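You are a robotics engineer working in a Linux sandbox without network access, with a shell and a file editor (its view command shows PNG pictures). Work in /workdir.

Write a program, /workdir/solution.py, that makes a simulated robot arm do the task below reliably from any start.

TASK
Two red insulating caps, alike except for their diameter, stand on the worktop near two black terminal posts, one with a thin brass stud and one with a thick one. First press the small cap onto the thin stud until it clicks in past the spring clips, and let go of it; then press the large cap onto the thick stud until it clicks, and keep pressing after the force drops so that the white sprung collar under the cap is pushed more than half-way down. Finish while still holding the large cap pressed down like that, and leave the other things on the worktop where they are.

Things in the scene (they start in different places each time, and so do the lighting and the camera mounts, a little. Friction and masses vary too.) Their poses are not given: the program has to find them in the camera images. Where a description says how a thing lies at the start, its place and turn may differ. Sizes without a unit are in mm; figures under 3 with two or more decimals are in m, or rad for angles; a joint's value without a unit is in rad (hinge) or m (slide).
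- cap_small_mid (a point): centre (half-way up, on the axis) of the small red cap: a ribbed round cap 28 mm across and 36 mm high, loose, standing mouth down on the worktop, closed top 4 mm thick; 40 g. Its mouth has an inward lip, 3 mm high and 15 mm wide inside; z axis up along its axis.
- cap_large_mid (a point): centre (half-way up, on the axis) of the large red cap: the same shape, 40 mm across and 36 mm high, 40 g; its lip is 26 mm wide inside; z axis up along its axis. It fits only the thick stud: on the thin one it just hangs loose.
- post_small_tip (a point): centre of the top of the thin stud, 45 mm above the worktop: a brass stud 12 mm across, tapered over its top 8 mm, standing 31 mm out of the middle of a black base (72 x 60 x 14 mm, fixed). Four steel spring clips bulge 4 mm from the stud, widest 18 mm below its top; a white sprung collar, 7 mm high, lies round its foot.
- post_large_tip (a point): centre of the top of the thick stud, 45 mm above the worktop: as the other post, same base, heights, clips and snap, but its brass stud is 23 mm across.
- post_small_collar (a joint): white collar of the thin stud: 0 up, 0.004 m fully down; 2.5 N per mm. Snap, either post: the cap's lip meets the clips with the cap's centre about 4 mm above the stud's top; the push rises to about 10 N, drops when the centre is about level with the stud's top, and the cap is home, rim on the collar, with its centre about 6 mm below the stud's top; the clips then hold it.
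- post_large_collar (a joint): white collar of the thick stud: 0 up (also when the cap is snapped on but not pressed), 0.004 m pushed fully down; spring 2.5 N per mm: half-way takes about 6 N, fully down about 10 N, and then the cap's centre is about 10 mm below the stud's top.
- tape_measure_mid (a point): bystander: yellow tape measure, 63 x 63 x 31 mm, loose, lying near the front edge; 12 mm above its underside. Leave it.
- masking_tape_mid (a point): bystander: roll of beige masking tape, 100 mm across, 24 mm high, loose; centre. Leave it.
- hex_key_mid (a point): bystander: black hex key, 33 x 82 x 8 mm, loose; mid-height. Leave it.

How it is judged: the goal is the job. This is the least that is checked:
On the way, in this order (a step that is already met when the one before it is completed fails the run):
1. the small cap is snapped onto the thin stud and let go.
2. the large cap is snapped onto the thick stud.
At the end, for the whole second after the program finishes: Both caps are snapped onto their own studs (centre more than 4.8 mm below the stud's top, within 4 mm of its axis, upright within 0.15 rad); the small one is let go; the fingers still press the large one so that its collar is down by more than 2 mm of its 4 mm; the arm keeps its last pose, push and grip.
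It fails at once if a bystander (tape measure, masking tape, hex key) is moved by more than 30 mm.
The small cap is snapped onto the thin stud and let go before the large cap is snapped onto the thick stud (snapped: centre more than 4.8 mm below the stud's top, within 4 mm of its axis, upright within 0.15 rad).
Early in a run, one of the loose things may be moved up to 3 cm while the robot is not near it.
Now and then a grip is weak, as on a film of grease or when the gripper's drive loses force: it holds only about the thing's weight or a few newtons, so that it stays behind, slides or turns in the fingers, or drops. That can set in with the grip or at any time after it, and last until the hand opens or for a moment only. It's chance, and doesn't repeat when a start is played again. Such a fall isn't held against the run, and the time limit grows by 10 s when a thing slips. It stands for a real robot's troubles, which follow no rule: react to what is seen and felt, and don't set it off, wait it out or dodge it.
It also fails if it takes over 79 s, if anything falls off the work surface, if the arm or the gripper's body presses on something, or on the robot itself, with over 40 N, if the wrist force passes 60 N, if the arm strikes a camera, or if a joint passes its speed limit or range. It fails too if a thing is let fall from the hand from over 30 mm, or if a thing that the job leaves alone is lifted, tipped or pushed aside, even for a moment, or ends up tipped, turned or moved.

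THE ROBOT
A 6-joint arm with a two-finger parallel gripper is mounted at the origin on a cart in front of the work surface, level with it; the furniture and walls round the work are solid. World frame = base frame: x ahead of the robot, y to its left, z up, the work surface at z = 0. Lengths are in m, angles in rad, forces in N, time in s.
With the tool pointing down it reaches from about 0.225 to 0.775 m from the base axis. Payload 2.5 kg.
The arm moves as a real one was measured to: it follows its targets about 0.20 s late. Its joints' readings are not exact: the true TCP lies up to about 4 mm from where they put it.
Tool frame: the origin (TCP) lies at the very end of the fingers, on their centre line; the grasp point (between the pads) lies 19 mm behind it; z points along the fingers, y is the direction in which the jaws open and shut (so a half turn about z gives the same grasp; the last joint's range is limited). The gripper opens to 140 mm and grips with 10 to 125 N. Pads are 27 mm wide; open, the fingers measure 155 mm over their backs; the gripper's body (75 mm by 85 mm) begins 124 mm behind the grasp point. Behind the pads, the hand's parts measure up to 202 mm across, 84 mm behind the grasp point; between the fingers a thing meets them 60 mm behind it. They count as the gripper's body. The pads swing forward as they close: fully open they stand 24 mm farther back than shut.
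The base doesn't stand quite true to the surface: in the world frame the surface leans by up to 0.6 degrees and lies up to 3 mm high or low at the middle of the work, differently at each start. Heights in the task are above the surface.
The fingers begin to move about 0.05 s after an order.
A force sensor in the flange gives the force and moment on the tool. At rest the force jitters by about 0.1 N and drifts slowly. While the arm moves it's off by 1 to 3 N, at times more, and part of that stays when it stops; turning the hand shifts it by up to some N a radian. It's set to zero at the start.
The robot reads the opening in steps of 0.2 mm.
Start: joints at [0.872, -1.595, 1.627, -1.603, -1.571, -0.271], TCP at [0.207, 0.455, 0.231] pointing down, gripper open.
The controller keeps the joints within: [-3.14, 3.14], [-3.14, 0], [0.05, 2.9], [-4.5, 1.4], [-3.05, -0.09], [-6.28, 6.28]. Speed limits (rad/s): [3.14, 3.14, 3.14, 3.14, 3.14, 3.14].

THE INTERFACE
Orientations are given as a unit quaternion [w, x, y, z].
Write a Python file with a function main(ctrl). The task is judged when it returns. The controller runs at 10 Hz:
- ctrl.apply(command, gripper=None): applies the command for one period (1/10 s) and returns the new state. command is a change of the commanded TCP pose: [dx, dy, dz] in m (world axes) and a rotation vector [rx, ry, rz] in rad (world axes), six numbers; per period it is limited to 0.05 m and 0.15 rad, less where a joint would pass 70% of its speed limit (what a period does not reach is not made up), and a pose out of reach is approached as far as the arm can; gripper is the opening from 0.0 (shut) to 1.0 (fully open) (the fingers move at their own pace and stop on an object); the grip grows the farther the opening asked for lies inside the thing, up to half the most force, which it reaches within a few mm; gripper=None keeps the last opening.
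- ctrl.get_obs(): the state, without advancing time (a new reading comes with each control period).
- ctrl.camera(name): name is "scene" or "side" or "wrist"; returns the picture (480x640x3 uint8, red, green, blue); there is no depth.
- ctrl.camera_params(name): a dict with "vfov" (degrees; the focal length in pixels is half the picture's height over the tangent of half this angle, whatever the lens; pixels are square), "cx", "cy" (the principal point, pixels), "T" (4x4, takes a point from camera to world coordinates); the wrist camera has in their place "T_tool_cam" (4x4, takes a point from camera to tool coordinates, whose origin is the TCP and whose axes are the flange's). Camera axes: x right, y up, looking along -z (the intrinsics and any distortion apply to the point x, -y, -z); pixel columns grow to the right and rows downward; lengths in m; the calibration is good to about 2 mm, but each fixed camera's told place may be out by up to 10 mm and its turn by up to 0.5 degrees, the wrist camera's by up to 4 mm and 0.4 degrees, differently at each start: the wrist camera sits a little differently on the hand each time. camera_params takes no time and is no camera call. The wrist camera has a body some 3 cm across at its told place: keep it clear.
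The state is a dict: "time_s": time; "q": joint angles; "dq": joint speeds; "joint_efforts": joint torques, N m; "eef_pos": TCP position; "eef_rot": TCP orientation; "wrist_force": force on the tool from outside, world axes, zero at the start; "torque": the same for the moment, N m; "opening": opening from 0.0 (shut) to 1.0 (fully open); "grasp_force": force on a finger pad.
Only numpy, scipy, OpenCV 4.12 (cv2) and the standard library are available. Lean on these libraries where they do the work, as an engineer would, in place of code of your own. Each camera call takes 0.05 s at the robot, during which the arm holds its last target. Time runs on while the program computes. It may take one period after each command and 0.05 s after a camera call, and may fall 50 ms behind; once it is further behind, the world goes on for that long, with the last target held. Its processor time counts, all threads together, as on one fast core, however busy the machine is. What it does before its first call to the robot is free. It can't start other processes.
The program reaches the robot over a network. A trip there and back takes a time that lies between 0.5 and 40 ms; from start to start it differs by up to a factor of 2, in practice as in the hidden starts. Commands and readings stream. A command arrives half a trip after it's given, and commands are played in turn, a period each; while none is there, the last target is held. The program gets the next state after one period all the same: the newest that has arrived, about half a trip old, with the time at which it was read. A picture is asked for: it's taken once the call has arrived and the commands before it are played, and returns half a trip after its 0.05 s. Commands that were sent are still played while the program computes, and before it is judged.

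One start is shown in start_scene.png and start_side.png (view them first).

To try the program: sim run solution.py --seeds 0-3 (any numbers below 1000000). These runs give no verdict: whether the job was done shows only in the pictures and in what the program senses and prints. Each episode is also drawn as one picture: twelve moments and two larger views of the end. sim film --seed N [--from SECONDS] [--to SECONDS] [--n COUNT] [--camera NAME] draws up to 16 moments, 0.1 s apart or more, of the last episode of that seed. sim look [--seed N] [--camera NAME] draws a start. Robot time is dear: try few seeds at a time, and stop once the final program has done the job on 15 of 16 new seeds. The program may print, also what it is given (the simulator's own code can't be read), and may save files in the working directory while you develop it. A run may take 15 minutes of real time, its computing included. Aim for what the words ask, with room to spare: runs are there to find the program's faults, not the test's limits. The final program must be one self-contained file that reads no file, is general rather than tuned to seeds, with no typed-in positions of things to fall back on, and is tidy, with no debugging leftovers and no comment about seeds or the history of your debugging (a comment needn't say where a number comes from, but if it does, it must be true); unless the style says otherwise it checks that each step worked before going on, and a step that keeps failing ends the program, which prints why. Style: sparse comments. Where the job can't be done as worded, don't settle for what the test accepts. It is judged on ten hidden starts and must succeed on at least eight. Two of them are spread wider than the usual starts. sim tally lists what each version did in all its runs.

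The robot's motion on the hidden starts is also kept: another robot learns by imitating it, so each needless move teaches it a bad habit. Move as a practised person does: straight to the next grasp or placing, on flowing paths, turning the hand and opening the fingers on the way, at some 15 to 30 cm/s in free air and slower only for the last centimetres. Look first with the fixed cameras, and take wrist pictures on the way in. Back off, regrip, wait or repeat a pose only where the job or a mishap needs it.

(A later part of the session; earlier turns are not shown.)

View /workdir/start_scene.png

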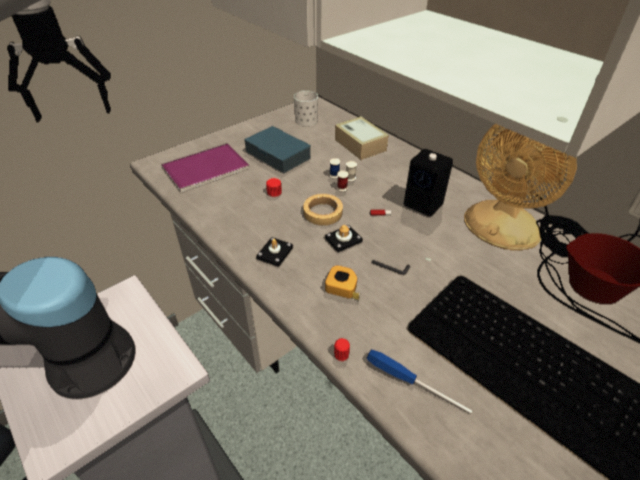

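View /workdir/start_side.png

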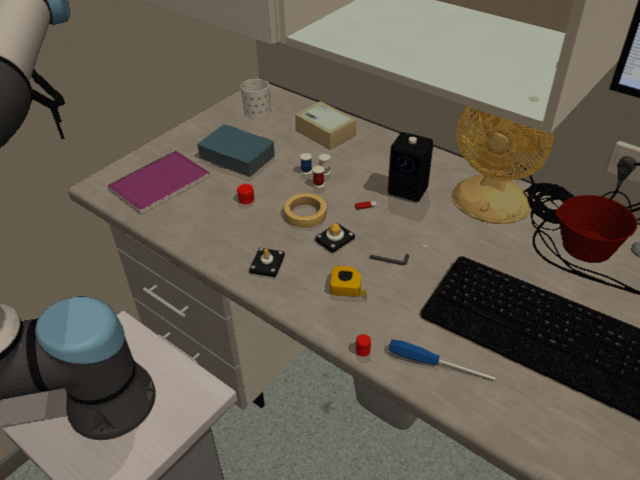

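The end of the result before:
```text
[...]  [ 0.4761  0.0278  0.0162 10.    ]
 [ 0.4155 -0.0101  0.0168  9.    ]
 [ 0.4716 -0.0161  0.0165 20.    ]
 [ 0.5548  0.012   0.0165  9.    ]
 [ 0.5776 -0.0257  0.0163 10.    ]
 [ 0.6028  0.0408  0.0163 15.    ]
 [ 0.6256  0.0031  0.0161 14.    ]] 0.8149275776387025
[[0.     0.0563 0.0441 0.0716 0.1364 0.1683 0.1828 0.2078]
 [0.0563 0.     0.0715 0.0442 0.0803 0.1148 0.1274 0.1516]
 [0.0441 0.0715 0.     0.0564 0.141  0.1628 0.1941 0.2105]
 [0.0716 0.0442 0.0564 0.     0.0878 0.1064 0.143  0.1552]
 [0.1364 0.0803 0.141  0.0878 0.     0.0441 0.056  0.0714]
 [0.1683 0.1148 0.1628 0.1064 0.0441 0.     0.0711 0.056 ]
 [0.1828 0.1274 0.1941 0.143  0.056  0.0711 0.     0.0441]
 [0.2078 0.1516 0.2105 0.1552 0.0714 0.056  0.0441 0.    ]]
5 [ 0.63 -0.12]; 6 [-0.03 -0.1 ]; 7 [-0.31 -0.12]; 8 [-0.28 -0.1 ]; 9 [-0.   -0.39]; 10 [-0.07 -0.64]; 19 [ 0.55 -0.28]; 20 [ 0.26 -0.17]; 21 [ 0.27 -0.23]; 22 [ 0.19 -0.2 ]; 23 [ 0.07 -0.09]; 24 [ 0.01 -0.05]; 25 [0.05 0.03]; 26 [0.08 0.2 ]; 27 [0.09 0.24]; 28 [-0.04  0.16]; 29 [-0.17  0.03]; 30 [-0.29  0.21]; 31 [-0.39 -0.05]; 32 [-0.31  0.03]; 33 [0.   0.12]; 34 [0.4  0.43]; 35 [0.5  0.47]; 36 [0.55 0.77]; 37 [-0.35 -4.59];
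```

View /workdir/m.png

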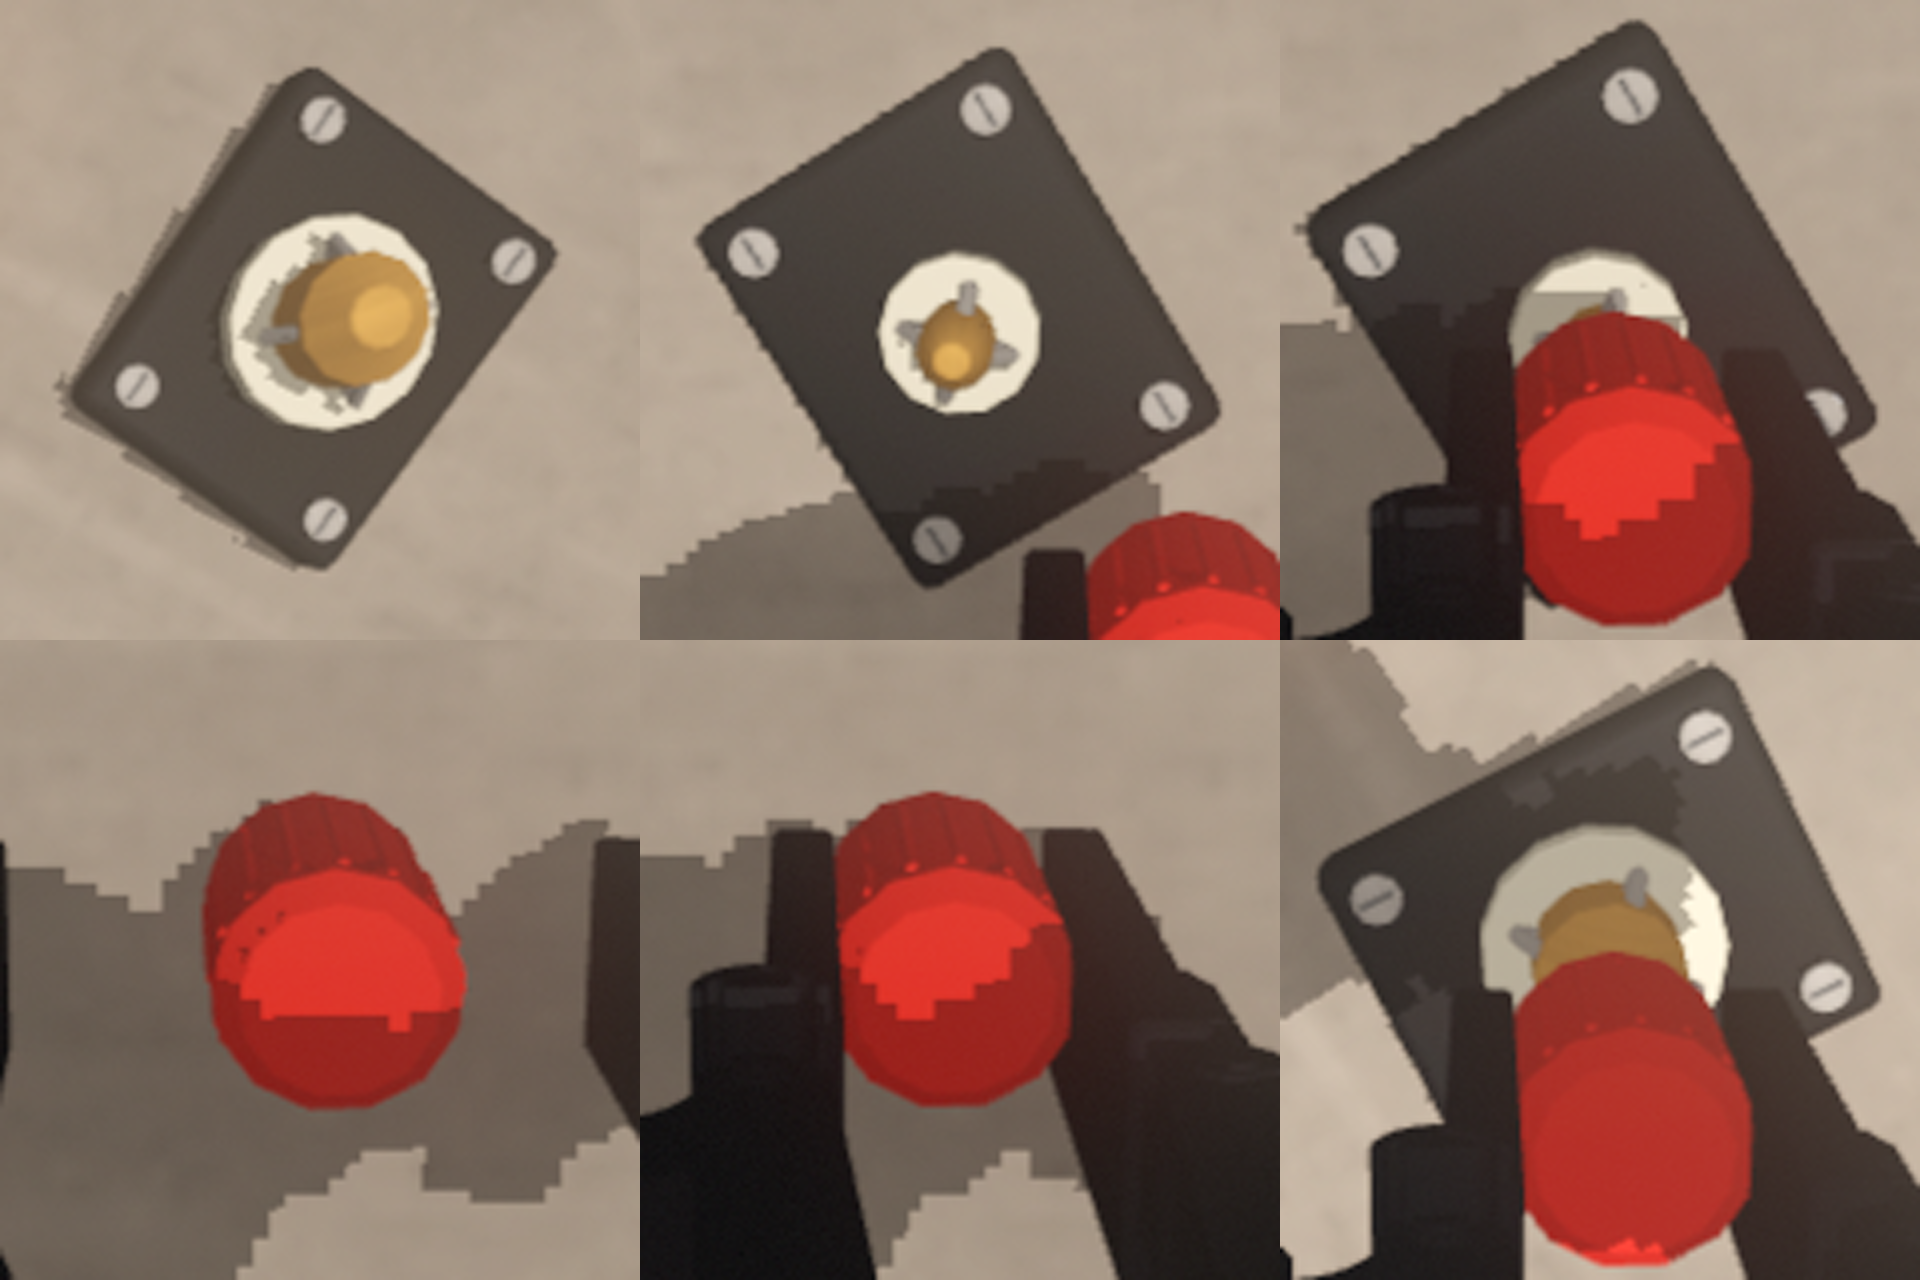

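```bash
cd /workdir; cat > solution.py <<'E'
"""Snap two red caps onto their terminal posts and hold the large one pressed down."""
from itertools import combinations, permutations

import cv2
import numpy as np
from scipy.optimize import least_squares
from scipy.spatial.transform import Rotation

DT = 0.1
EXPOSURE_AGE = 0.05
UP = np.array([0.0, 0.0, 1.0])
STROKE = 0.140
REACH = (0.25, 0.76)

CAP_HALF = 0.018
STUD_TOP = 0.045
SCREW_TOP = 0.015
SCREWS = np.array([[28, 22, 0], [-28, 22, 0], [-28, -22, 0], [28, -22, 0]]) / 1000

GRASP_DEPTH = 0.006  # fingertips past the cap's centre
JAW_GAP = 0.012  # each side of a cap
CRUISE_Z = 0.10
SPEED, ACCEL, TURN_RATE = 0.28, 0.6, 1.0

MAP_STEP = 0.002
MAP = np.stack(np.meshgrid(np.arange(0.25, 0.80, MAP_STEP), np.arange(-0.5, 0.5, MAP_STEP), [0.0],
                           indexing="ij"), -1)[:, :, 0]


class Failure(Exception):
    """The job cannot go on."""


class Mishap(Exception):
    """A step went wrong and may be tried again."""


def circle(n):
    a = np.arange(n) * 2 * np.pi / n
    return np.c_[np.cos(a), np.sin(a), np.zeros(n)]


def about_z(angle):
    return Rotation.from_rotvec(angle * UP)


def hand_down(yaw):
    return about_z(yaw) * Rotation.from_rotvec([np.pi, 0, 0])


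def azimuth(p):
    return np.arctan2(p[1], p[0])


def flat_norm(p):
    return np.hypot(p[..., 0], p[..., 1])


# ---------------------------------------------------------------- vision

class View:
    """A picture with its camera's pose; a wrist view also has the hand's pose."""

    def __init__(self, image, params, hand_pos=None, hand_rot=None):
        self.image, self.hand_pos, self.hand_rot = image, hand_pos, hand_rot
        self.focal = image.shape[0] / 2 / np.tan(np.radians(params["vfov"]) / 2)
        self.centre = np.array([params["cx"], params["cy"]])
        mount = np.asarray(params["T" if hand_pos is None else "T_tool_cam"])
        self.origin, self.axes = mount[:3, 3], mount[:3, :3] * [1, -1, -1]
        if hand_pos is not None:
            turn = hand_rot.as_matrix()
            self.origin, self.axes = hand_pos + turn @ self.origin, turn @ self.axes

    def project(self, points):
        local = (points - self.origin) @ self.axes
        return self.centre + self.focal * local[..., :2] / local[..., 2:]

    def at_height(self, pixel, z):
        ray = self.axes @ np.r_[(pixel - self.centre) / self.focal, 1]
        return self.origin + ray * (z - self.origin[2]) / ray[2]

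    def pixels_per_metre(self, point):
        return self.focal / ((point - self.origin) @ self.axes[:, 2])

    def sample(self, grid):
        return cv2.remap(self.image, self.project(grid).astype(np.float32), None, cv2.INTER_LINEAR)


def red_mask(image):
    r, g, b = cv2.split(image.astype(np.float32))
    return ((r > 2.1 * np.maximum(g, b)) & (r > 50)).astype(np.uint8)


class Blob:
    """A red patch, described by how far it extends in each of a fan of directions."""

    FAN = circle(36)[:, :2]
    RIM = circle(48)

    def __init__(self, view, contour):
        self.view = view
        points = contour[:, 0]
        extents = points @ self.FAN.T
        self.extent = extents.max(0) + 0.3
        self.pixel = (points.min(0) + points.max(0)) / 2
        self.area = cv2.contourArea(contour)
        x, y, w, h = cv2.boundingRect(contour)
        patch = view.image[y:y + h, x:x + w]
        self.brightness = np.percentile(patch[red_mask(patch) > 0][:, 0], 85)

    def misfit(self, centre, axis, radius):
        """Pixels by which a cap's outline would exceed the patch."""
        side = np.cross(axis, [0.6, 0.48, 0.64])
        side /= np.linalg.norm(side)
        rim = self.RIM @ np.array([side, np.cross(axis, side), axis])
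        profile = ((radius, -CAP_HALF), (radius, CAP_HALF - 0.002), (radius - 0.002, CAP_HALF))
        points = np.vstack([centre + r * rim + h * axis for r, h in profile])
        return (self.view.project(points) @ self.FAN.T).max(0) - self.extent

    def fit(self, pose, start, spread, radius):
        """Fit the parameters of pose(x) -> (centre, axis), known to about `spread`; also gives the error in m."""
        start = np.asarray(start, float)
        x = start + spread * least_squares(
            lambda u: np.r_[self.misfit(*pose(start + u * spread), radius), u],
            np.zeros(len(start)), loss="soft_l1", ftol=1e-3, max_nfev=12).x
        centre, axis = pose(x)
        return x, np.sqrt(np.mean(self.misfit(centre, axis, radius) ** 2)) / self.view.pixels_per_metre(centre)

    def fit_standing(self, radius, z=CAP_HALF, z_spread=0.003):
        return self.fit(lambda x: (x, UP), self.view.at_height(self.pixel, z), [0.05, 0.05, z_spread], radius)


def red_blobs(view):
    contours = cv2.findContours(red_mask(view.image), cv2.RETR_EXTERNAL, cv2.CHAIN_APPROX_NONE)[0]
    return [Blob(view, c) for c in contours if cv2.contourArea(c) > 30]


def survey_cap(view, radius):
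    found = []
    for blob in red_blobs(view):
        if REACH[0] < flat_norm(view.at_height(blob.pixel, CAP_HALF)) < REACH[1]:
            centre, error = blob.fit_standing(radius)
            found.append(((error + 0.001) / blob.brightness, error, centre))
    found = [f for f in found if f[1] < 0.005]
    return min(found, key=lambda f: f[0]) if found else None


def survey_caps(views, radius):
    found = sorted(filter(None, (survey_cap(v, radius) for v in views)), key=lambda f: f[0])
    if not found:
        raise Failure(f"no {2000 * radius:.0f} mm cap in sight")
    return np.mean([f[2] for f in found if flat_norm(f[2] - found[0][2]) < 0.05], axis=0)


def survey_posts(views):
    """Feet of the thin and the thick post, from a template match on the rectified worktop."""
    half = 24
    grid = np.stack(np.meshgrid(*[np.arange(-half, half + 1) * MAP_STEP] * 2, [0.0], indexing="ij"), -1)[:, :, 0]
    templates = []
    for angle in np.arange(12) * np.pi / 12:
        local = np.abs(grid @ about_z(angle).as_matrix())
        black = (local[..., 0] < 0.038) & (local[..., 1] < 0.032) & (flat_norm(grid) > 0.015)
        templates.append(cv2.GaussianBlur(black.astype(np.float32), (0, 0), 1.5))
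    results = []
    for view in views:
        value = view.sample(MAP + SCREW_TOP * UP).max(2)
        black = (value < 0.45 * np.median(value)).astype(np.float32)
        score = np.max([cv2.matchTemplate(black, t - t.mean(), cv2.TM_CCORR) / (t.var() * t.size)
                        for t in templates], axis=0)
        posts = []
        for _ in range(2):
            _, best, _, (j, i) = cv2.minMaxLoc(score)
            cv2.circle(score, (j, i), 30, 0, -1)
            hub = (black[i:i + 2 * half + 1, j:j + 2 * half + 1] == 0) & (flat_norm(grid) < 0.025)
            if hub.any():
                posts.append((hub.sum(), best, MAP[i + half, j + half] + grid[hub].mean(0) / 2))
        if len(posts) == 2:
            posts.sort(key=lambda p: p[0])
            results.append((min(p[1] for p in posts), np.array([p[2] for p in posts])))
    score, feet = max(results, key=lambda r: r[0], default=(0, None))
    if score < 0.5:
        raise Failure("the two posts are not in sight")
    return np.mean([f for _, f in results if flat_norm(f - feet).max() < 0.05], axis=0)


def survey_clutter(view):
    """Points of the worktop that show something other than its bare surface."""
    colour = view.sample(MAP + 0.012 * UP).astype(np.float32) + 1
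    ratio = colour / np.median(colour[::4, ::4], axis=(0, 1))
    odd = (ratio.max(2) > 1.35 * ratio.min(2)) | (ratio.max(2) < 0.4)
    return cv2.morphologyEx(odd.astype(np.uint8), cv2.MORPH_OPEN, np.ones((3, 3))) > 0, red_mask(colour)


def grasp_yaw(view, cap_pos, radius):
    """The yaw nearest to radial that keeps the fingers away from the cap's neighbours."""
    clutter, red = survey_clutter(view)
    seen = survey_cap(view, radius)
    centre = seen[2] if seen and flat_norm(seen[2] - cap_pos) < 0.03 else cap_pos
    near = MAP[clutter & (cv2.dilate(red, np.ones((7, 7))) == 0) & (flat_norm(MAP - centre) < 0.09)] - centre

    def cost(turn):
        x, y, _ = np.abs(near @ about_z(azimuth(cap_pos) + turn).as_matrix()).T
        return np.sum((x < 0.022) * np.clip(1 - (y - radius) / 0.045, 0, 1) ** 2) + 4 * abs(turn)

    return azimuth(cap_pos) + min(np.radians(np.arange(-90, 91, 10)), key=cost)


def screw_pixels(view, foot):
    """Centres of the bright round spots on a dark ground near a post."""
    scale = view.pixels_per_metre(foot + SCREW_TOP * UP)
    middle = view.project(foot + SCREW_TOP * UP)
    low = np.maximum(middle - 0.075 * scale, 0).astype(int)
    high = np.maximum(middle + 0.075 * scale, 0).astype(int)
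    blue = view.image[low[1]:high[1], low[0]:high[0], 2]
    if min(blue.shape) < 20:
        return []
    blue = cv2.morphologyEx(blue, cv2.MORPH_CLOSE, np.ones((3, 3)))
    spots = []
    for level in np.geomspace(35, 210, 16):
        for contour in cv2.findContours((blue > level).astype(np.uint8), cv2.RETR_LIST, cv2.CHAIN_APPROX_NONE)[0]:
            if not 16 < len(contour) < 70:
                continue
            size = cv2.minEnclosingCircle(contour)[1]
            bright_area = -cv2.contourArea(contour, oriented=True)
            if 0.003 < size / scale < 0.005 and bright_area > 0.76 * np.pi * size ** 2:
                m = cv2.moments(contour)
                spots.append(low + np.array([m["m10"], m["m01"]]) / m["m00"])
    spots, screws = np.array(spots), []
    while len(spots):
        same = np.linalg.norm(spots - spots[0], axis=1) < 3
        if same.sum() > 1:
            screws.append(np.median(spots[same], axis=0))
        spots = spots[~same]
    return screws


def locate_post(view, foot):
    """Refine a post's foot from the screws of its base, which show even when the stud is hidden."""
    pixels = np.array(screw_pixels(view, foot))
    if len(pixels) < 2:
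        return None
    seen = np.array([view.at_height(p, foot[2] + SCREW_TOP) for p in pixels])
    dark = 0.7 * np.median(view.image[:240:4, ::4, 2])
    guesses = []
    for a, b in combinations(seen, 2):
        for m, n in permutations(SCREWS, 2):
            if m[1] < 0 or abs(flat_norm(b - a) / flat_norm(n - m) - 1) > 0.05:
                continue
            yaw = azimuth(b - a) - azimuth(n - m)
            centre = (a + b) / 2 - about_z(yaw).apply((m + n) / 2)
            gaps = flat_norm(centre + about_z(yaw).apply(SCREWS)[:, None] - seen)
            hits = gaps.min(1) < 0.003
            on_base = np.mean(view.sample(centre + 0.026 * circle(32)[None])[..., 2] < dark)
            if flat_norm(centre - foot) < 0.04 and on_base > 0.7:
                guesses.append((hits.sum() + on_base, np.r_[centre, yaw], hits, gaps.argmin(1)[hits]))
    if not guesses:
        return None
    _, start, hits, match = max(guesses, key=lambda g: g[0])

    def misfit(x):
        error = view.project(x[:3] + about_z(x[3]).apply(SCREWS[hits])) - pixels[match]
        return np.r_[error.ravel() / 0.2, (x[2] - start[2]) / 0.003]

    return least_squares(misfit, start, method="lm").x[:3] - SCREW_TOP * UP


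def blob_near(view, point, distance):
    scale = view.pixels_per_metre(point)
    near = [b for b in red_blobs(view) if np.linalg.norm(b.pixel - view.project(point)) < distance * scale
            and b.area > (0.012 * scale) ** 2]
    return min(near, key=lambda b: np.linalg.norm(b.pixel - view.project(point)), default=None)


# ---------------------------------------------------------------- motion

def arch(start, goal, rise, drop):
    """A path that leaves straight up by `rise`, crosses above the clutter and ends straight down by `drop`."""
    first, last = start + rise * UP, goal + drop * UP
    height = min(CRUISE_Z, last[2] + flat_norm(goal - start))
    over_first, over_last = np.r_[start[:2], max(first[2], height)], np.r_[goal[:2], max(last[2], height)]
    across = over_last - over_first
    cut = across * min(0.5, 0.07 / max(np.linalg.norm(across), 1e-6))
    t = np.linspace(0, 1, 20)[:, None]

    def bend(a, b, c):
        return (1 - t) ** 2 * a + 2 * t * (1 - t) * b + t ** 2 * c

    return np.vstack([start, bend(first, over_first, over_first + cut), bend(over_last - cut, over_last, last), goal])


class Arm:
    def __init__(self, ctrl):
        self.ctrl = ctrl
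        self.obs = ctrl.get_obs()
        self.target, self.target_rot = self.pos, self.rot
        self.forces = []

    @property
    def pos(self):
        return np.array(self.obs["eef_pos"])

    @property
    def rot(self):
        return Rotation.from_quat(np.roll(self.obs["eef_rot"], -1))

    @property
    def width(self):
        return self.obs["opening"] * STROKE

    def step(self, pos=None, rot=None, width=None):
        pos = self.target if pos is None else pos
        rot = self.target_rot if rot is None else rot
        command = np.r_[pos - self.target, (rot * self.target_rot.inv()).as_rotvec()]
        self.obs = self.ctrl.apply(command, None if width is None else width / STROKE)
        self.target, self.target_rot = pos, rot
        self.forces.append(np.array(self.obs["wrist_force"]))

    def settle(self, tolerance=0.0015):
        for _ in range(8):
            if np.linalg.norm(self.pos - self.target) < tolerance:
                break
            self.step()

    def look(self, name="wrist"):
        time, pos, rot = self.obs["time_s"], self.pos, self.rot
        image, params = self.ctrl.camera(name), self.ctrl.camera_params(name)
        self.obs = self.ctrl.get_obs()
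        if name != "wrist":
            return View(image, params)
        share = 1 - EXPOSURE_AGE / max(self.obs["time_s"] - time, EXPOSURE_AGE)
        turn = Rotation.from_rotvec(share * (self.rot * rot.inv()).as_rotvec())
        return View(image, params, pos + share * (self.pos - pos), turn * rot)

    def follow(self, path, rot, width=None, guide=None, end_speed=0.02):
        """Run along a path, turning on the way.

        guide() gives the latest goal and whether it is certain; the last leg is entered only once it is.
        """
        lengths = np.r_[0, np.cumsum(np.linalg.norm(np.diff(path, axis=0), axis=1) + 1e-9)]
        gate, total = lengths[-2:]
        start_rot, start_width = self.target_rot, self.width
        turn = (rot * start_rot.inv()).as_rotvec()
        turn_from, turn_to = (lengths[1], lengths[1] + 0.8 * (gate - lengths[1])) if len(path) > 2 else (0, total)
        turning_speed = TURN_RATE * (turn_to - turn_from) / max(1.3 * np.linalg.norm(turn), 1e-9)
        s, speed, waited = 0.0, 0.0, 0
        shift, lack = np.zeros(3), np.zeros(3)
        while s < total or np.linalg.norm(lack) > 0.001:
            goal, certain = guide() if guide else (path[-1], True)
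            lack = goal - path[-1] - shift
            shift = shift + lack * min(0.6, 0.012 / max(np.linalg.norm(lack), 1e-9))
            cleared = s > gate or (certain and np.linalg.norm(lack) < 0.005)
            end, last_speed = (total, end_speed) if cleared else (gate, 0.04)
            braking = min(np.sqrt(last_speed ** 2 + ACCEL * (end - s)), last_speed + 4 * (end - s))
            speed = min(SPEED, speed + ACCEL * DT, braking)
            ahead = min(s + speed * DT, end)
            if s < turn_to and np.linalg.norm(turn) > TURN_RATE * DT:
                ahead = min(ahead, max(s, turn_from) + turning_speed * DT)
            speed, s = (ahead - s) / DT, ahead
            waited += not cleared and s == gate
            if waited > 10:
                raise Mishap("the wrist camera does not find its target")
            u = np.clip((s - turn_from) / (turn_to - turn_from), 0, 1)
            u = u * u * (3 - 2 * u)
            self.step(np.array([np.interp(s, lengths, c) for c in path.T]) + shift,
                      Rotation.from_rotvec(u * turn) * start_rot,
                      None if width is None else min(STROKE, start_width + u * (width - start_width)))


class Guide:
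    """Corrects a goal from wrist pictures on the way in: one from afar, then close up until two agree."""

    def __init__(self, arm, goal, measure, check=None):
        self.arm, self.goal, self.measure, self.check = arm, goal, measure, check
        self.seen = self.certain = self.skip = False

    def __call__(self):
        if self.check:
            self.check()
        due = not self.certain and flat_norm(self.goal - self.arm.pos) < (0.045 if self.seen else 0.12)
        self.skip = due and not self.skip
        if self.skip:
            goal = self.measure(self.arm.look())
            if goal is not None:
                self.certain = self.seen and np.linalg.norm(goal - self.goal) < 0.004
                self.goal, self.seen = goal, True
        return self.goal, self.certain


# ---------------------------------------------------------------- the job

class Fitting:
    """Brings one cap onto its post."""

    def __init__(self, arm, name, radius, post, views):
        self.arm, self.name, self.radius, self.post = arm, name, radius, post
        self.pos = survey_caps(views, radius)
        self.yaw = grasp_yaw(views[0], self.pos, radius)
        self.open_width = 2 * (radius + JAW_GAP)
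        self.held = GRASP_DEPTH * -UP  # the cap's centre in the tool frame

    def pick(self):
        arm = self.arm

        def measure(view):
            blob = blob_near(view, self.pos, 0.06)
            if blob is None:
                return None
            centre, error = blob.fit_standing(self.radius)
            print('cap',centre,error)
            self.pos = centre
            return centre - GRASP_DEPTH * UP

        goal = self.pos - GRASP_DEPTH * UP
        rise = 0.025 if arm.target[2] < 0.07 else 0
        arm.follow(arch(arm.target, goal, rise, 0.04), hand_down(self.yaw), self.open_width, Guide(arm, goal, measure))
        arm.settle(0.004)
        self.grip()
        self.held = arm.rot.inv().apply(self.pos - arm.pos)
        print('held0',self.held)

    def grip(self):
        arm = self.arm
        for _ in range(6):
            before = arm.width
            arm.step(width=2 * self.radius - 0.012)
            if arm.obs["grasp_force"] > 30 or abs(arm.width - before) < 0.0003:
                break
        self.check_grip()

    def check_grip(self):
        if abs(self.arm.width - 2 * self.radius) > 0.007:
            raise Mishap("the cap is not in the fingers")

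    def measure_held(self, view):
        blob = blob_near(view, view.hand_pos + view.hand_rot.apply(self.held), 0.025)
        if blob is None:
            raise Mishap("the cap is not in the fingers")
        self.held, error = blob.fit(lambda x: (view.hand_pos + view.hand_rot.apply(x), UP), self.held, [0.01, 0.01, 0.004], self.radius)
        print('held',self.held,error)

    def carry(self):
        arm = self.arm
        rot = hand_down(azimuth(self.post))

        def entry():
            return self.post + (STUD_TOP + CAP_HALF) * UP - rot.apply(self.held)

        def measure(view):
            self.measure_held(view)
            foot = locate_post(view, self.post)
            print('post',self.post,foot)
            if foot is None:
                return None
            self.post = foot
            return entry()

        arm.follow(arch(arm.target, entry(), 0.02, 0.012), rot, guide=Guide(arm, entry(), measure, self.check_grip), end_speed=0.035)

    def press(self):
        arm = self.arm
        zero = np.mean(arm.forces[-3:], axis=0)
        level = self.post[2] + STUD_TOP + self.held[2]
        while True:
            f = arm.forces[-1] - zero
            h = arm.pos[2] - level
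            print('%.1f %.1f'%(h*1000,(arm.target[2]-level)*1000), f.round(1), arm.obs['grasp_force'])
            if h < -0.014 or f[2] > 17: break
            arm.step(arm.target - UP * (0.003 if arm.target[2] - level > 0.008 else 0.0005))
        self.measure_held(arm.look())


def main(ctrl):
    arm = Arm(ctrl)
    views = [arm.look("scene"), arm.look("side")]
    thin, thick = survey_posts(views)
    small = Fitting(arm, "small", 0.014, thin, views)
    large = Fitting(arm, "large", 0.020, thick, views)
    for f in small, large:
        print(f.pos,f.yaw,f.post)
        f.pick(); f.carry(); f.press()
        if f is small:
            arm.step(arm.target+.003*UP,width=f.open_width); arm.step()
E
cat > mk.py <<'E'
import sys
# builds dev.py = solution.py + logging wrapper (+ optional fault injection)
hook=open(sys.argv[1]).read() if len(sys.argv)>1 else 'def _hook(s,c,g): return c,g\n'
open('dev.py','w').write(open('solution.py').read()+'\n'+hook+'''
_main=main
class _W:
    def __init__(s,c): s.c=c; s.L=[]; s.P={n:c.camera_params(n) for n in ('scene','side','wrist')}; s.id=int(abs(s.P['scene']['T'][0][3])*1e8)%100000
    def apply(s,c,g=None):
        c,g=_hook(s,c,g); o=s.c.apply(c,g); s.L.append(('o',o,c,g)); return o
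    def get_obs(s): return s.c.get_obs()
    def camera_params(s,n): return s.c.camera_params(n)
    def camera(s,n):
        a=s.c.get_obs(); im=s.c.camera(n); s.L.append(('i',im,a,s.c.get_obs(),n)); return im
def main(ctrl):
    import pickle
    np.set_printoptions(precision=4,suppress=True)
    w=_W(ctrl)
    try: _main(w)
    finally:
        print('log',w.id,'t',ctrl.get_obs()['time_s']); pickle.dump((w.P,w.L),open(f'd/r{w.id}.pkl','wb'))
''')
E
cat > t0.py <<'E'
from solution import *
import pickle,time
np.set_printoptions(precision=4,suppress=True)
for f in ('s1980','s214'):
    o,P,I=pickle.load(open(f'd/{f}.pkl','rb'))
    V=[View(I[c],P[c]) for c in ('scene','side')]
    t=time.process_time();print(survey_posts(V),time.process_time()-t)
    for r in (.014,.02):
        t=time.process_time();p=survey_caps(V,r);print(p,grasp_yaw(V[0],p,r)-azimuth(p),time.process_time()-t)
        for v in V:
            for b in red_blobs(v): print('   ',b.fit_standing(r),b.brightness)
E
python3 t0.py
```

```text
[[ 0.5858 -0.0059  0.    ]
 [ 0.4432 -0.0035  0.    ]] 0.05446359099999998
[ 0.399  -0.2432  0.016 ] 0.0 0.055948282999999877
    (array([ 0.4018, -0.239 ,  0.0154]), np.float64(0.0011435160633810372)) 240.0
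    (array([ 0.9095, -0.556 ,  0.0183]), np.float64(0.06914803854294978)) 81.0
    (array([ 0.7038, -0.0483,  0.0143]), np.float64(0.008095210601910012)) 170.0
    (array([0.4608, 0.2841, 0.0228]), np.float64(0.003599685982006702)) 240.0
    (array([0.7274, 0.1102, 0.0102]), np.float64(0.006742563515977763)) 94.05
    (array([ 0.3962, -0.2473,  0.0166]), np.float64(0.0009204772214907504)) 188.0
    (array([ 0.6927, -0.0594,  0.0159]), np.float64(0.007530523123810513)) 138.0
    (array([ 0.8649, -0.5555,  0.0237]), np.float64(0.06823895291365098)) 76.0
    (array([0.4553, 0.2721, 0.0218]), np.float64(0.003911379765935431)) 188.0
    (array([0.715 , 0.0907, 0.014 ]), np.float64(0.006285265381006653)) 81.5
[0.4625 0.2855 0.0162] 0.0 0.06945486599999984
    (array([ 0.4731, -0.1658, -0.1267]), np.float64(0.002934337118541783)) 240.0
    (array([ 0.3503, -0.5731,  0.4931]), np.float64(0.0049214319612020125)) 81.0
    (array([ 0.785 ,  0.0203, -0.0699]), np.float64(0.010931843075747294)) 170.0
    (array([0.4652, 0.2932, 0.0159]), np.float64(0.0015712480589318099)) 240.0
    (array([ 0.7842,  0.1704, -0.0475]), np.float64(0.010544601930068787)) 94.05
    (array([ 0.4592, -0.2052, -0.0779]), np.float64(0.00443638530735535)) 188.0
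    (array([ 0.7248, -0.0379, -0.0114]), np.float64(0.011316261856593266)) 138.0
    (array([ 0.8673, -0.5499,  0.0243]), np.float64(0.06209044483830311)) 76.0
    (array([0.4597, 0.2778, 0.0164]), np.float64(0.0011940394798100192)) 188.0
    (array([0.7318, 0.1044, 0.0015]), np.float64(0.011276227969119416)) 81.5
[[ 0.5925  0.035   0.    ]
 [ 0.4955 -0.1549  0.    ]] 0.04812408800000001
[ 0.4405 -0.2272  0.0155] 0.0 0.05935403500000014
    (array([ 0.4332, -0.2292,  0.0148]), np.float64(0.0013094107783787256)) 227.0
    (array([ 0.5863, -0.5738,  0.2992]), np.float64(0.03318094379862272)) 72.0
    (array([ 0.6969, -0.0391,  0.0145]), np.float64(0.008084409878248823)) 170.0
    (array([0.7227, 0.1218, 0.0103]), np.float64(0.007331822773280824)) 72.0
    (array([0.5402, 0.2298, 0.0223]), np.float64(0.003324124136038543)) 223.0
    (array([ 0.4478, -0.2252,  0.0162]), np.float64(0.001115307825603975)) 178.0
    (array([ 0.7133, -0.0313,  0.0158]), np.float64(0.007359508066919776)) 143.0
    (array([ 0.886 , -0.5329,  0.0209]), np.float64(0.06888600511000517)) 74.0
    (array([0.556 , 0.2381, 0.0217]), np.float64(0.0037317186715413943)) 177.0
    (array([0.7366, 0.1231, 0.0144]), np.float64(0.005300140258598892)) 73.0
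[0.5531 0.241  0.0161] 0.0 0.07315473799999994
    (array([ 0.5049, -0.1612, -0.1062]), np.float64(0.0036953725674880177)) 227.0
    (array([ 0.3587, -0.5811,  0.4675]), np.float64(0.006676347462150426)) 72.0
    (array([ 0.7716,  0.0256, -0.0596]), np.float64(0.011001397709510847)) 170.0
    (array([ 0.7819,  0.1841, -0.0466]), np.float64(0.011187959442455594)) 72.0
    (array([0.5456, 0.2385, 0.0157]), np.float64(0.0014932696840619809)) 223.0
    (array([ 0.5155, -0.1805, -0.0757]), np.float64(0.004638738414925354)) 178.0
    (array([ 0.7489, -0.0069, -0.0135]), np.float64(0.011288340769607252)) 143.0
    (array([ 0.1203, -0.6242,  0.6862]), np.float64(0.007958992020450533)) 74.0
    (array([0.5607, 0.2436, 0.0166]), np.float64(0.0012958726584591364)) 177.0
    (array([0.7534, 0.1365, 0.0018]), np.float64(0.010039080255797733)) 73.0
```

```bash
cd /workdir; python3 - <<'E'
s=open('solution.py').read()
s=s.replace('''        x = start + spread * least_squares(
            lambda u: np.r_[self.misfit(*pose(start + u * spread), radius), u],
            np.zeros(len(start)), loss="soft_l1", ftol=1e-3, max_nfev=12).x
''','''
        def residuals(u):
            error = self.misfit(*pose(start + u * spread), radius)
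            return np.r_[error / (1 + error ** 2) ** 0.25, u]

        x = start + spread * least_squares(residuals, np.zeros(len(start)), ftol=1e-3, max_nfev=12).x
''')
open('solution.py','w').write(s)
E
cat > t1.py <<'E'
from solution import *
import pickle,time
np.set_printoptions(precision=4,suppress=True)
def mkview(P,e):
    a,b=e[2],e[3]; R=lambda o:Rotation.from_quat(np.roll(o['eef_rot'],-1))
    s=1-.05/(b['time_s']-a['time_s'])
    return View(e[1],P['wrist'],a['eef_pos']+s*(b['eef_pos']-a['eef_pos']),Rotation.from_rotvec(s*(R(b)*R(a).inv()).as_rotvec())*R(a))
if __name__=='__main__':
  P,L=pickle.load(open('d/p1.pkl','rb'))
  for k,e in enumerate([e for e in L if e[0]=='i']):
    v=mkview(P,e);t=time.process_time()
    if 7<k<18:
        b=blob_near(v,np.array([.4,-.24,.018]),.06); print(k,b and b.fit_standing(.014,z_spread=.05))
    if k>=18: print(k,locate_post(v,np.array([.5858,-.0059,0])),locate_post(v,np.array([.443,-.0035,0])),time.process_time()-t)
E
python3 t1.py
```

```text
8 (array([ 0.3959, -0.2456,  0.0036]), np.float64(0.0003712026600006657))
9 (array([ 0.3952, -0.2411,  0.0073]), np.float64(0.0002407390664303074))
10 (array([ 0.395 , -0.2389,  0.01  ]), np.float64(0.00023305476077762062))
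11 (array([ 0.395 , -0.2381,  0.0111]), np.float64(0.00025408172803501804))
12 (array([ 0.3952, -0.2381,  0.0119]), np.float64(0.0002665187867842337))
13 (array([ 0.3952, -0.2381,  0.0123]), np.float64(0.0002429391320530771))
14 (array([ 0.3954, -0.2382,  0.0141]), np.float64(0.0001986030060574357))
15 (array([ 0.3955, -0.2383,  0.0146]), np.float64(0.0002381204363918324))
16 (array([ 0.3955, -0.2383,  0.015 ]), np.float64(0.0002157624641900417))
17 (array([ 0.3958, -0.2359,  0.0145]), np.float64(0.0002708976143696775))
18 None None 0.0009713199999999977
19 None [0.446  0.0085 0.0025] 0.0024123699999999415
20 None [0.4462 0.0085 0.0028] 0.0027802609999999506
21 [0.59   0.0075 0.0019] [0.4463 0.0086 0.0029] 0.0055184320000000175
22 [0.5901 0.0076 0.0019] [0.4465 0.0086 0.003 ] 0.005530821999999991
23 [0.5902 0.0075 0.0019] None 0.004304472000000059
24 [0.5903 0.0075 0.0017] None 0.004114591000000001
25 [0.5903 0.0074 0.0017] None 0.0035155009999999765
26 [0.5905 0.0075 0.0016] None 0.0030728810000000273
27 [0.5904 0.0075 0.0013] None 0.0030600410000000133
28 [0.5904 0.0075 0.0015] None 0.0029963020000000062
29 [0.5904 0.0074 0.0015] None 0.0030680909999999395
30 [0.5904 0.0074 0.0016] None 0.003150261000000043
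31 [0.5902 0.0073 0.0015] None 0.003104951000000078
32 [0.5902 0.0074 0.0017] None 0.0037675010000000064
33 [0.5902 0.0076 0.0016] None 0.004316562000000079
34 [0.5904 0.0078 0.0017] None 0.004385291000000069
35 [0.5905 0.0079 0.0015] [0.4466 0.0091 0.0016] 0.004602061000000046
36 [0.5905 0.0079 0.0015] [0.4467 0.0092 0.0021] 0.004798042000000002
37 [0.589  0.0051 0.0013] [0.4451 0.0065 0.0022] 0.005691163000000055
```

```bash
cd /workdir; python3 - <<'E'
s=open('solution.py').read()
a=s.index("        points = contour[:, 0]"); b=s.index("    def misfit(self")
s=s[:a]+'''        self.area = cv2.contourArea(contour)
        low, high = contour[:, 0].min(0), contour[:, 0].max(0)
        self.pixel = (low + high) / 2
        low = np.maximum(low - 3, 0)
        patch = view.image[low[1]:high[1] + 4, low[0]:high[0] + 4].astype(np.float32)
        inside = cv2.fillPoly(np.zeros(patch.shape[:2], np.uint8), [contour - low], 1)
        self.brightness = np.percentile(patch[inside > 0, 0], 85)
        # The sub-pixel outline lies where the redness has fallen to half of its value just inside.
        redness = (patch[..., 0] - 1.15 * patch[..., 1]) * cv2.dilate(inside, np.ones((5, 5)))
        excess = redness - np.maximum(cv2.dilate(redness, np.ones((3, 3))) / 2, 20)
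        fine = (cv2.resize(excess, None, fx=4, fy=4) > 0).astype(np.uint8)
        outline = low + (cv2.convexHull(cv2.findNonZero(fine))[:, 0] - 1.5) / 4
        self.extent = (outline @ self.FAN.T).max(0)

'''+s[b:]
s=s.replace("if cv2.contourArea(c) > 30]","if 30 < cv2.contourArea(c) < 30000]")
open('solution.py','w').write(s)
E
python3 t1.py | head -10; python3 t0.py | cut -c1-100| head -24;  python3 mk.py; sim run dev.py --seeds 2
```

```text
8 (array([ 0.3968, -0.2409,  0.0124]), np.float64(0.0002497246132958419))
9 (array([ 0.3965, -0.239 ,  0.014 ]), np.float64(0.0001929686837394147))
10 (array([ 0.3962, -0.2382,  0.0146]), np.float64(0.00018353563555538016))
11 (array([ 0.3962, -0.2379,  0.0152]), np.float64(0.00021927900012986553))
12 (array([ 0.3961, -0.2379,  0.0148]), np.float64(0.000200572826101763))
13 (array([ 0.396 , -0.2379,  0.0149]), np.float64(0.00020369250060928322))
14 (array([ 0.396 , -0.238 ,  0.0156]), np.float64(0.00018715327549167116))
15 (array([ 0.396 , -0.2381,  0.0157]), np.float64(0.00018081379547397935))
16 (array([ 0.3961, -0.2382,  0.0163]), np.float64(0.00016944248561070658))
17 (array([ 0.396 , -0.2359,  0.0149]), np.float64(0.00028401434609612834))
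[[ 0.5858 -0.0059  0.    ]
 [ 0.4432 -0.0035  0.    ]] 0.048849658000000074
[ 0.3987 -0.2435  0.0166] 0.0 0.07100101999999997
    (array([ 0.4013, -0.2396,  0.0165]), np.float64(0.0008339508222736093)) 240.0
    (array([ 0.8903, -0.5411,  0.0201]), np.float64(0.0650114136655334)) 81.0
    (array([ 0.7018, -0.0499,  0.0168]), np.float64(0.007794767472466969)) 170.0
    (array([0.4628, 0.2861, 0.0198]), np.float64(0.004264474539784954)) 240.0
    (array([0.7218, 0.1033, 0.0163]), np.float64(0.005460557124254454)) 94.05
    (array([ 0.3961, -0.2474,  0.0166]), np.float64(0.0010445443620085838)) 188.0
    (array([ 0.6924, -0.0597,  0.017 ]), np.float64(0.007582895993796825)) 138.0
    (array([ 0.9233, -0.5259,  0.0196]), np.float64(0.06123483336874427)) 76.0
    (array([0.4559, 0.274 , 0.0195]), np.float64(0.0036762370324841744)) 188.0
    (array([0.7089, 0.0852, 0.0166]), np.float64(0.005294463786499058)) 81.5
[0.4622 0.2847 0.0167] 0.0 0.08034158000000002
    (array([ 0.4058, -0.2347,  0.0151]), np.float64(0.006970287518952694)) 240.0
    (array([ 0.884 , -0.5422,  0.0207]), np.float64(0.06096365369051533)) 81.0
    (array([ 0.7166, -0.0373,  0.0159]), np.float64(0.01400732046421721)) 170.0
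    (array([0.4649, 0.2918, 0.017 ]), np.float64(0.0008116985814267038)) 240.0
    (array([0.7277, 0.1132, 0.016 ]), np.float64(0.011277824263139318)) 94.05
    (array([ 0.4007, -0.2432,  0.0158]), np.float64(0.007054451978873418)) 188.0
    (array([ 0.7051, -0.0508,  0.0163]), np.float64(0.013091972185541173)) 138.0
    (array([ 0.9018, -0.5387,  0.0199]), np.float64(0.05761148791757601)) 76.0
    (array([0.4596, 0.2777, 0.0165]), np.float64(0.0014824567862641344)) 188.0
    (array([0.7098, 0.0858, 0.0162]), np.float64(0.009783598815635806)) 81.5
seed 2: ran (18.62 s, 0.27 s of it while the program computed)
  peaks (forces smoothed over 0.04 s; joint_speed as a share of its limit): {'wrist_N': 26.9, 'joint_speed': 0.26}
  printed:
    [ 0.4399 -0.2274  0.0164] -0.4770750956929655 [0.5925 0.035  0.    ]
    cap [ 0.4375 -0.2407  0.0122] 0.00034095954591671906
    cap [ 0.4365 -0.239   0.0107] 0.000276618081754512
    held0 [-0.0004 -0.0001 -0.0053]
    held [-0.0032  0.0014 -0.0048] 0.0003931082141910535
    post [0.5925 0.035  0.    ] [0.5926 0.0284 0.0016]
    held [-0.0032  0.0014 -0.0047] 0.0003946264164194988
    post [0.5926 0.0284 0.0016] [0.5916 0.0262 0.0013]
    29.5 18.0 [ 0.4 -0.5 -0.3] 61.014744280837476
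    23.1 15.0 [-0.7 -0.4 -0.5] 61.01690107723698
    18.6 12.0 [ 0.1 -0.4 -0.3] 61.01642645895481
    15.1 9.0 [-0.1 -0.3  0.1] 61.01652036421001
    11.9 6.0 [-0.3 -0.2  0.1] 61.01693251461256
    8.9 5.5 [-0.4 -0.5 -0.2] 61.01678189181257
    6.9 5.0 [-0.1 -0.5  0.2] 61.02618221018929
    5.8 4.5 [-2.2 -1.5  1.5] 61.14250295679085
    5.1 4.0 [-3.9 -1.7  2.3] 61.24559459974989
    4.5 3.5 [-4.4 -2.3  3.5] 61.332271324354224
    4.0 3.0 [-5.5 -2.6  4.2] 61.415824475116096
    3.5 2.5 [-6.3 -3.1  5.2] 61.500626251799986
    2.9 2.0 [-6.2 -3.6  1.5] 61.24938369321171
    2.2 1.5 [-7.3 -3.8  1.6] 61.25316502468195
    1.7 1.0 [-7.  -4.   1.8] 61.259926442289725
    1.2 0.5 [-7.1 -3.8  2.2] 61.263751343940385
    0.7 -0.0 [-7.5 -3.8  2.5] 61.269820486195385
    0.2 -0.5 [-7.7 -3.8  2.5] 61.27729521947913
    -0.3 -1.0 [-7.8 -3.9  2.7] 61.29302791727241
    -0.8 -1.5 [-7.5 -4.2  3. ] 61.32476574915927
    -1.3 -2.0 [-7.8 -4.   3.5] 61.37374824320432
    -1.7 -2.5 [-8.  -4.7  4.2] 61.44945845589973
    -2.2 -3.0 [-8.1 -4.4  4.5] 61.48993693466764
    -2.6 -3.5 [-8.6 -4.6  6. ] 61.55454886669759
    -3.1 -4.0 [-8.9 -4.5  6.6] 61.64380401663948
    -3.5 -4.5 [-9.2 -4.7  7.6] 61.73589237208944
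    -4.0 -5.0 [-9.6 -4.6  8.5] 61.82678585755639
    -4.4 -5.5 [-10.2  -4.6   9.4] 61.924127731472254
    -4.8 -6.0 [-10.7  -4.5  10.9] 62.052616808214225
    -5.2 -6.5 [-11.2  -4.7  12.4] 62.195928957662545
    -5.6 -7.0 [-12.9  -4.7  16. ] 62.5718087767018
    -5.8 -7.5 [-14.   -4.6  20.2] 62.870766492560506
    held [-0.0036  0.0015 -0.0046] 0.00037690270040847604
    [0.5524 0.2408 0.0167] 0.41106967012405826 [ 0.4955 -0.1549  0.    ]
    cap [0.5529 0.2535 0.0146] 0.00022436485796912495
    cap [0.5538 0.253  0.0155] 0.0003336121515612175
    held0 [-0.0004 -0.0001 -0.0052]
    held [-0.001   0.0012 -0.0067] 0.00023423398287291024
    post [ 0.4955 -0.1549  0.    ] [ 0.4964 -0.1624 -0.0004]
    held [-0.0009  0.0012 -0.0068] 0.00022893443818987306
    post [ 0.4964 -0.1624 -0.0004] [ 0.4969 -0.1615 -0.0006]
    25.3 18.0 [-0.2 -0.1 -0.4] 61.431728198658675
    20.8 15.0 [-0.1  0.  -0. ] 61.42982172081247
    17.8 12.0 [-0.3 -0.2  0.1] 61.43010483356193
    14.8 9.0 [-0.2 -0.   0.3] 61.42997913993895
    11.8 6.0 [-0.3  0.2  0.2] 61.4306216686964
    8.9 5.5 [-0.2  0.1 -0.2] 61.429872368462384
    6.9 5.0 [-0.   0.2  0.2] 61.42985885264352
    5.8 4.5 [-0.7  0.9  0.5] 61.49683300405741
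    5.0 4.0 [-1.2  1.   0.7] 61.4980144193396
    4.4 3.5 [-1.1  1.1  0.6] 61.499539129436016
    3.9 3.0 [-1.1  1.3  0.8] 61.50220834650099
    3.4 2.5 [-1.3  1.4  1. ] 61.51679357746616
    2.9 2.0 [-1.1  1.8  1.5] 61.538739055395126
    2.4 1.5 [-1.3  1.9  1.9] 61.572413449175656
    1.9 1.0 [-1.4  2.   1.9] 61.593741124961525
    1.4 0.5 [-1.4  2.   2.2] 61.65126691572368
    1.0 0.0 [-1.8  2.1  3.1] 61.705448920838535
    0.5 -0.5 [-2.3  2.4  3.5] 61.75872014835477
    -0.0 -1.0 [-2.5  2.6  4.5] 61.82718851370737
    -0.5 -1.5 [-2.7  3.1  5.2] 61.88599130138755
    -0.9 -2.0 [-3.5  3.1  6.3] 61.98885068530217
    -1.4 -2.5 [-3.8  3.4  7.5] 62.11160720558837
    -1.8 -3.0 [-4.   4.1  8.5] 62.188733015209436
    -2.3 -3.5 [-4.1  4.1 10. ] 62.33703563455492
    -2.6 -4.0 [-5.3  4.7 13.5] 62.58530899649486
    -2.9 -4.5 [-5.8  5.3 17. ] 62.927100230008364
    held [-0.0011  0.0011 -0.0067] 0.0002353689558541749
    log 2140 t 17.3167
seed 2 drawn, picture: /workdir/pics/film_4_2.png
1 run
```

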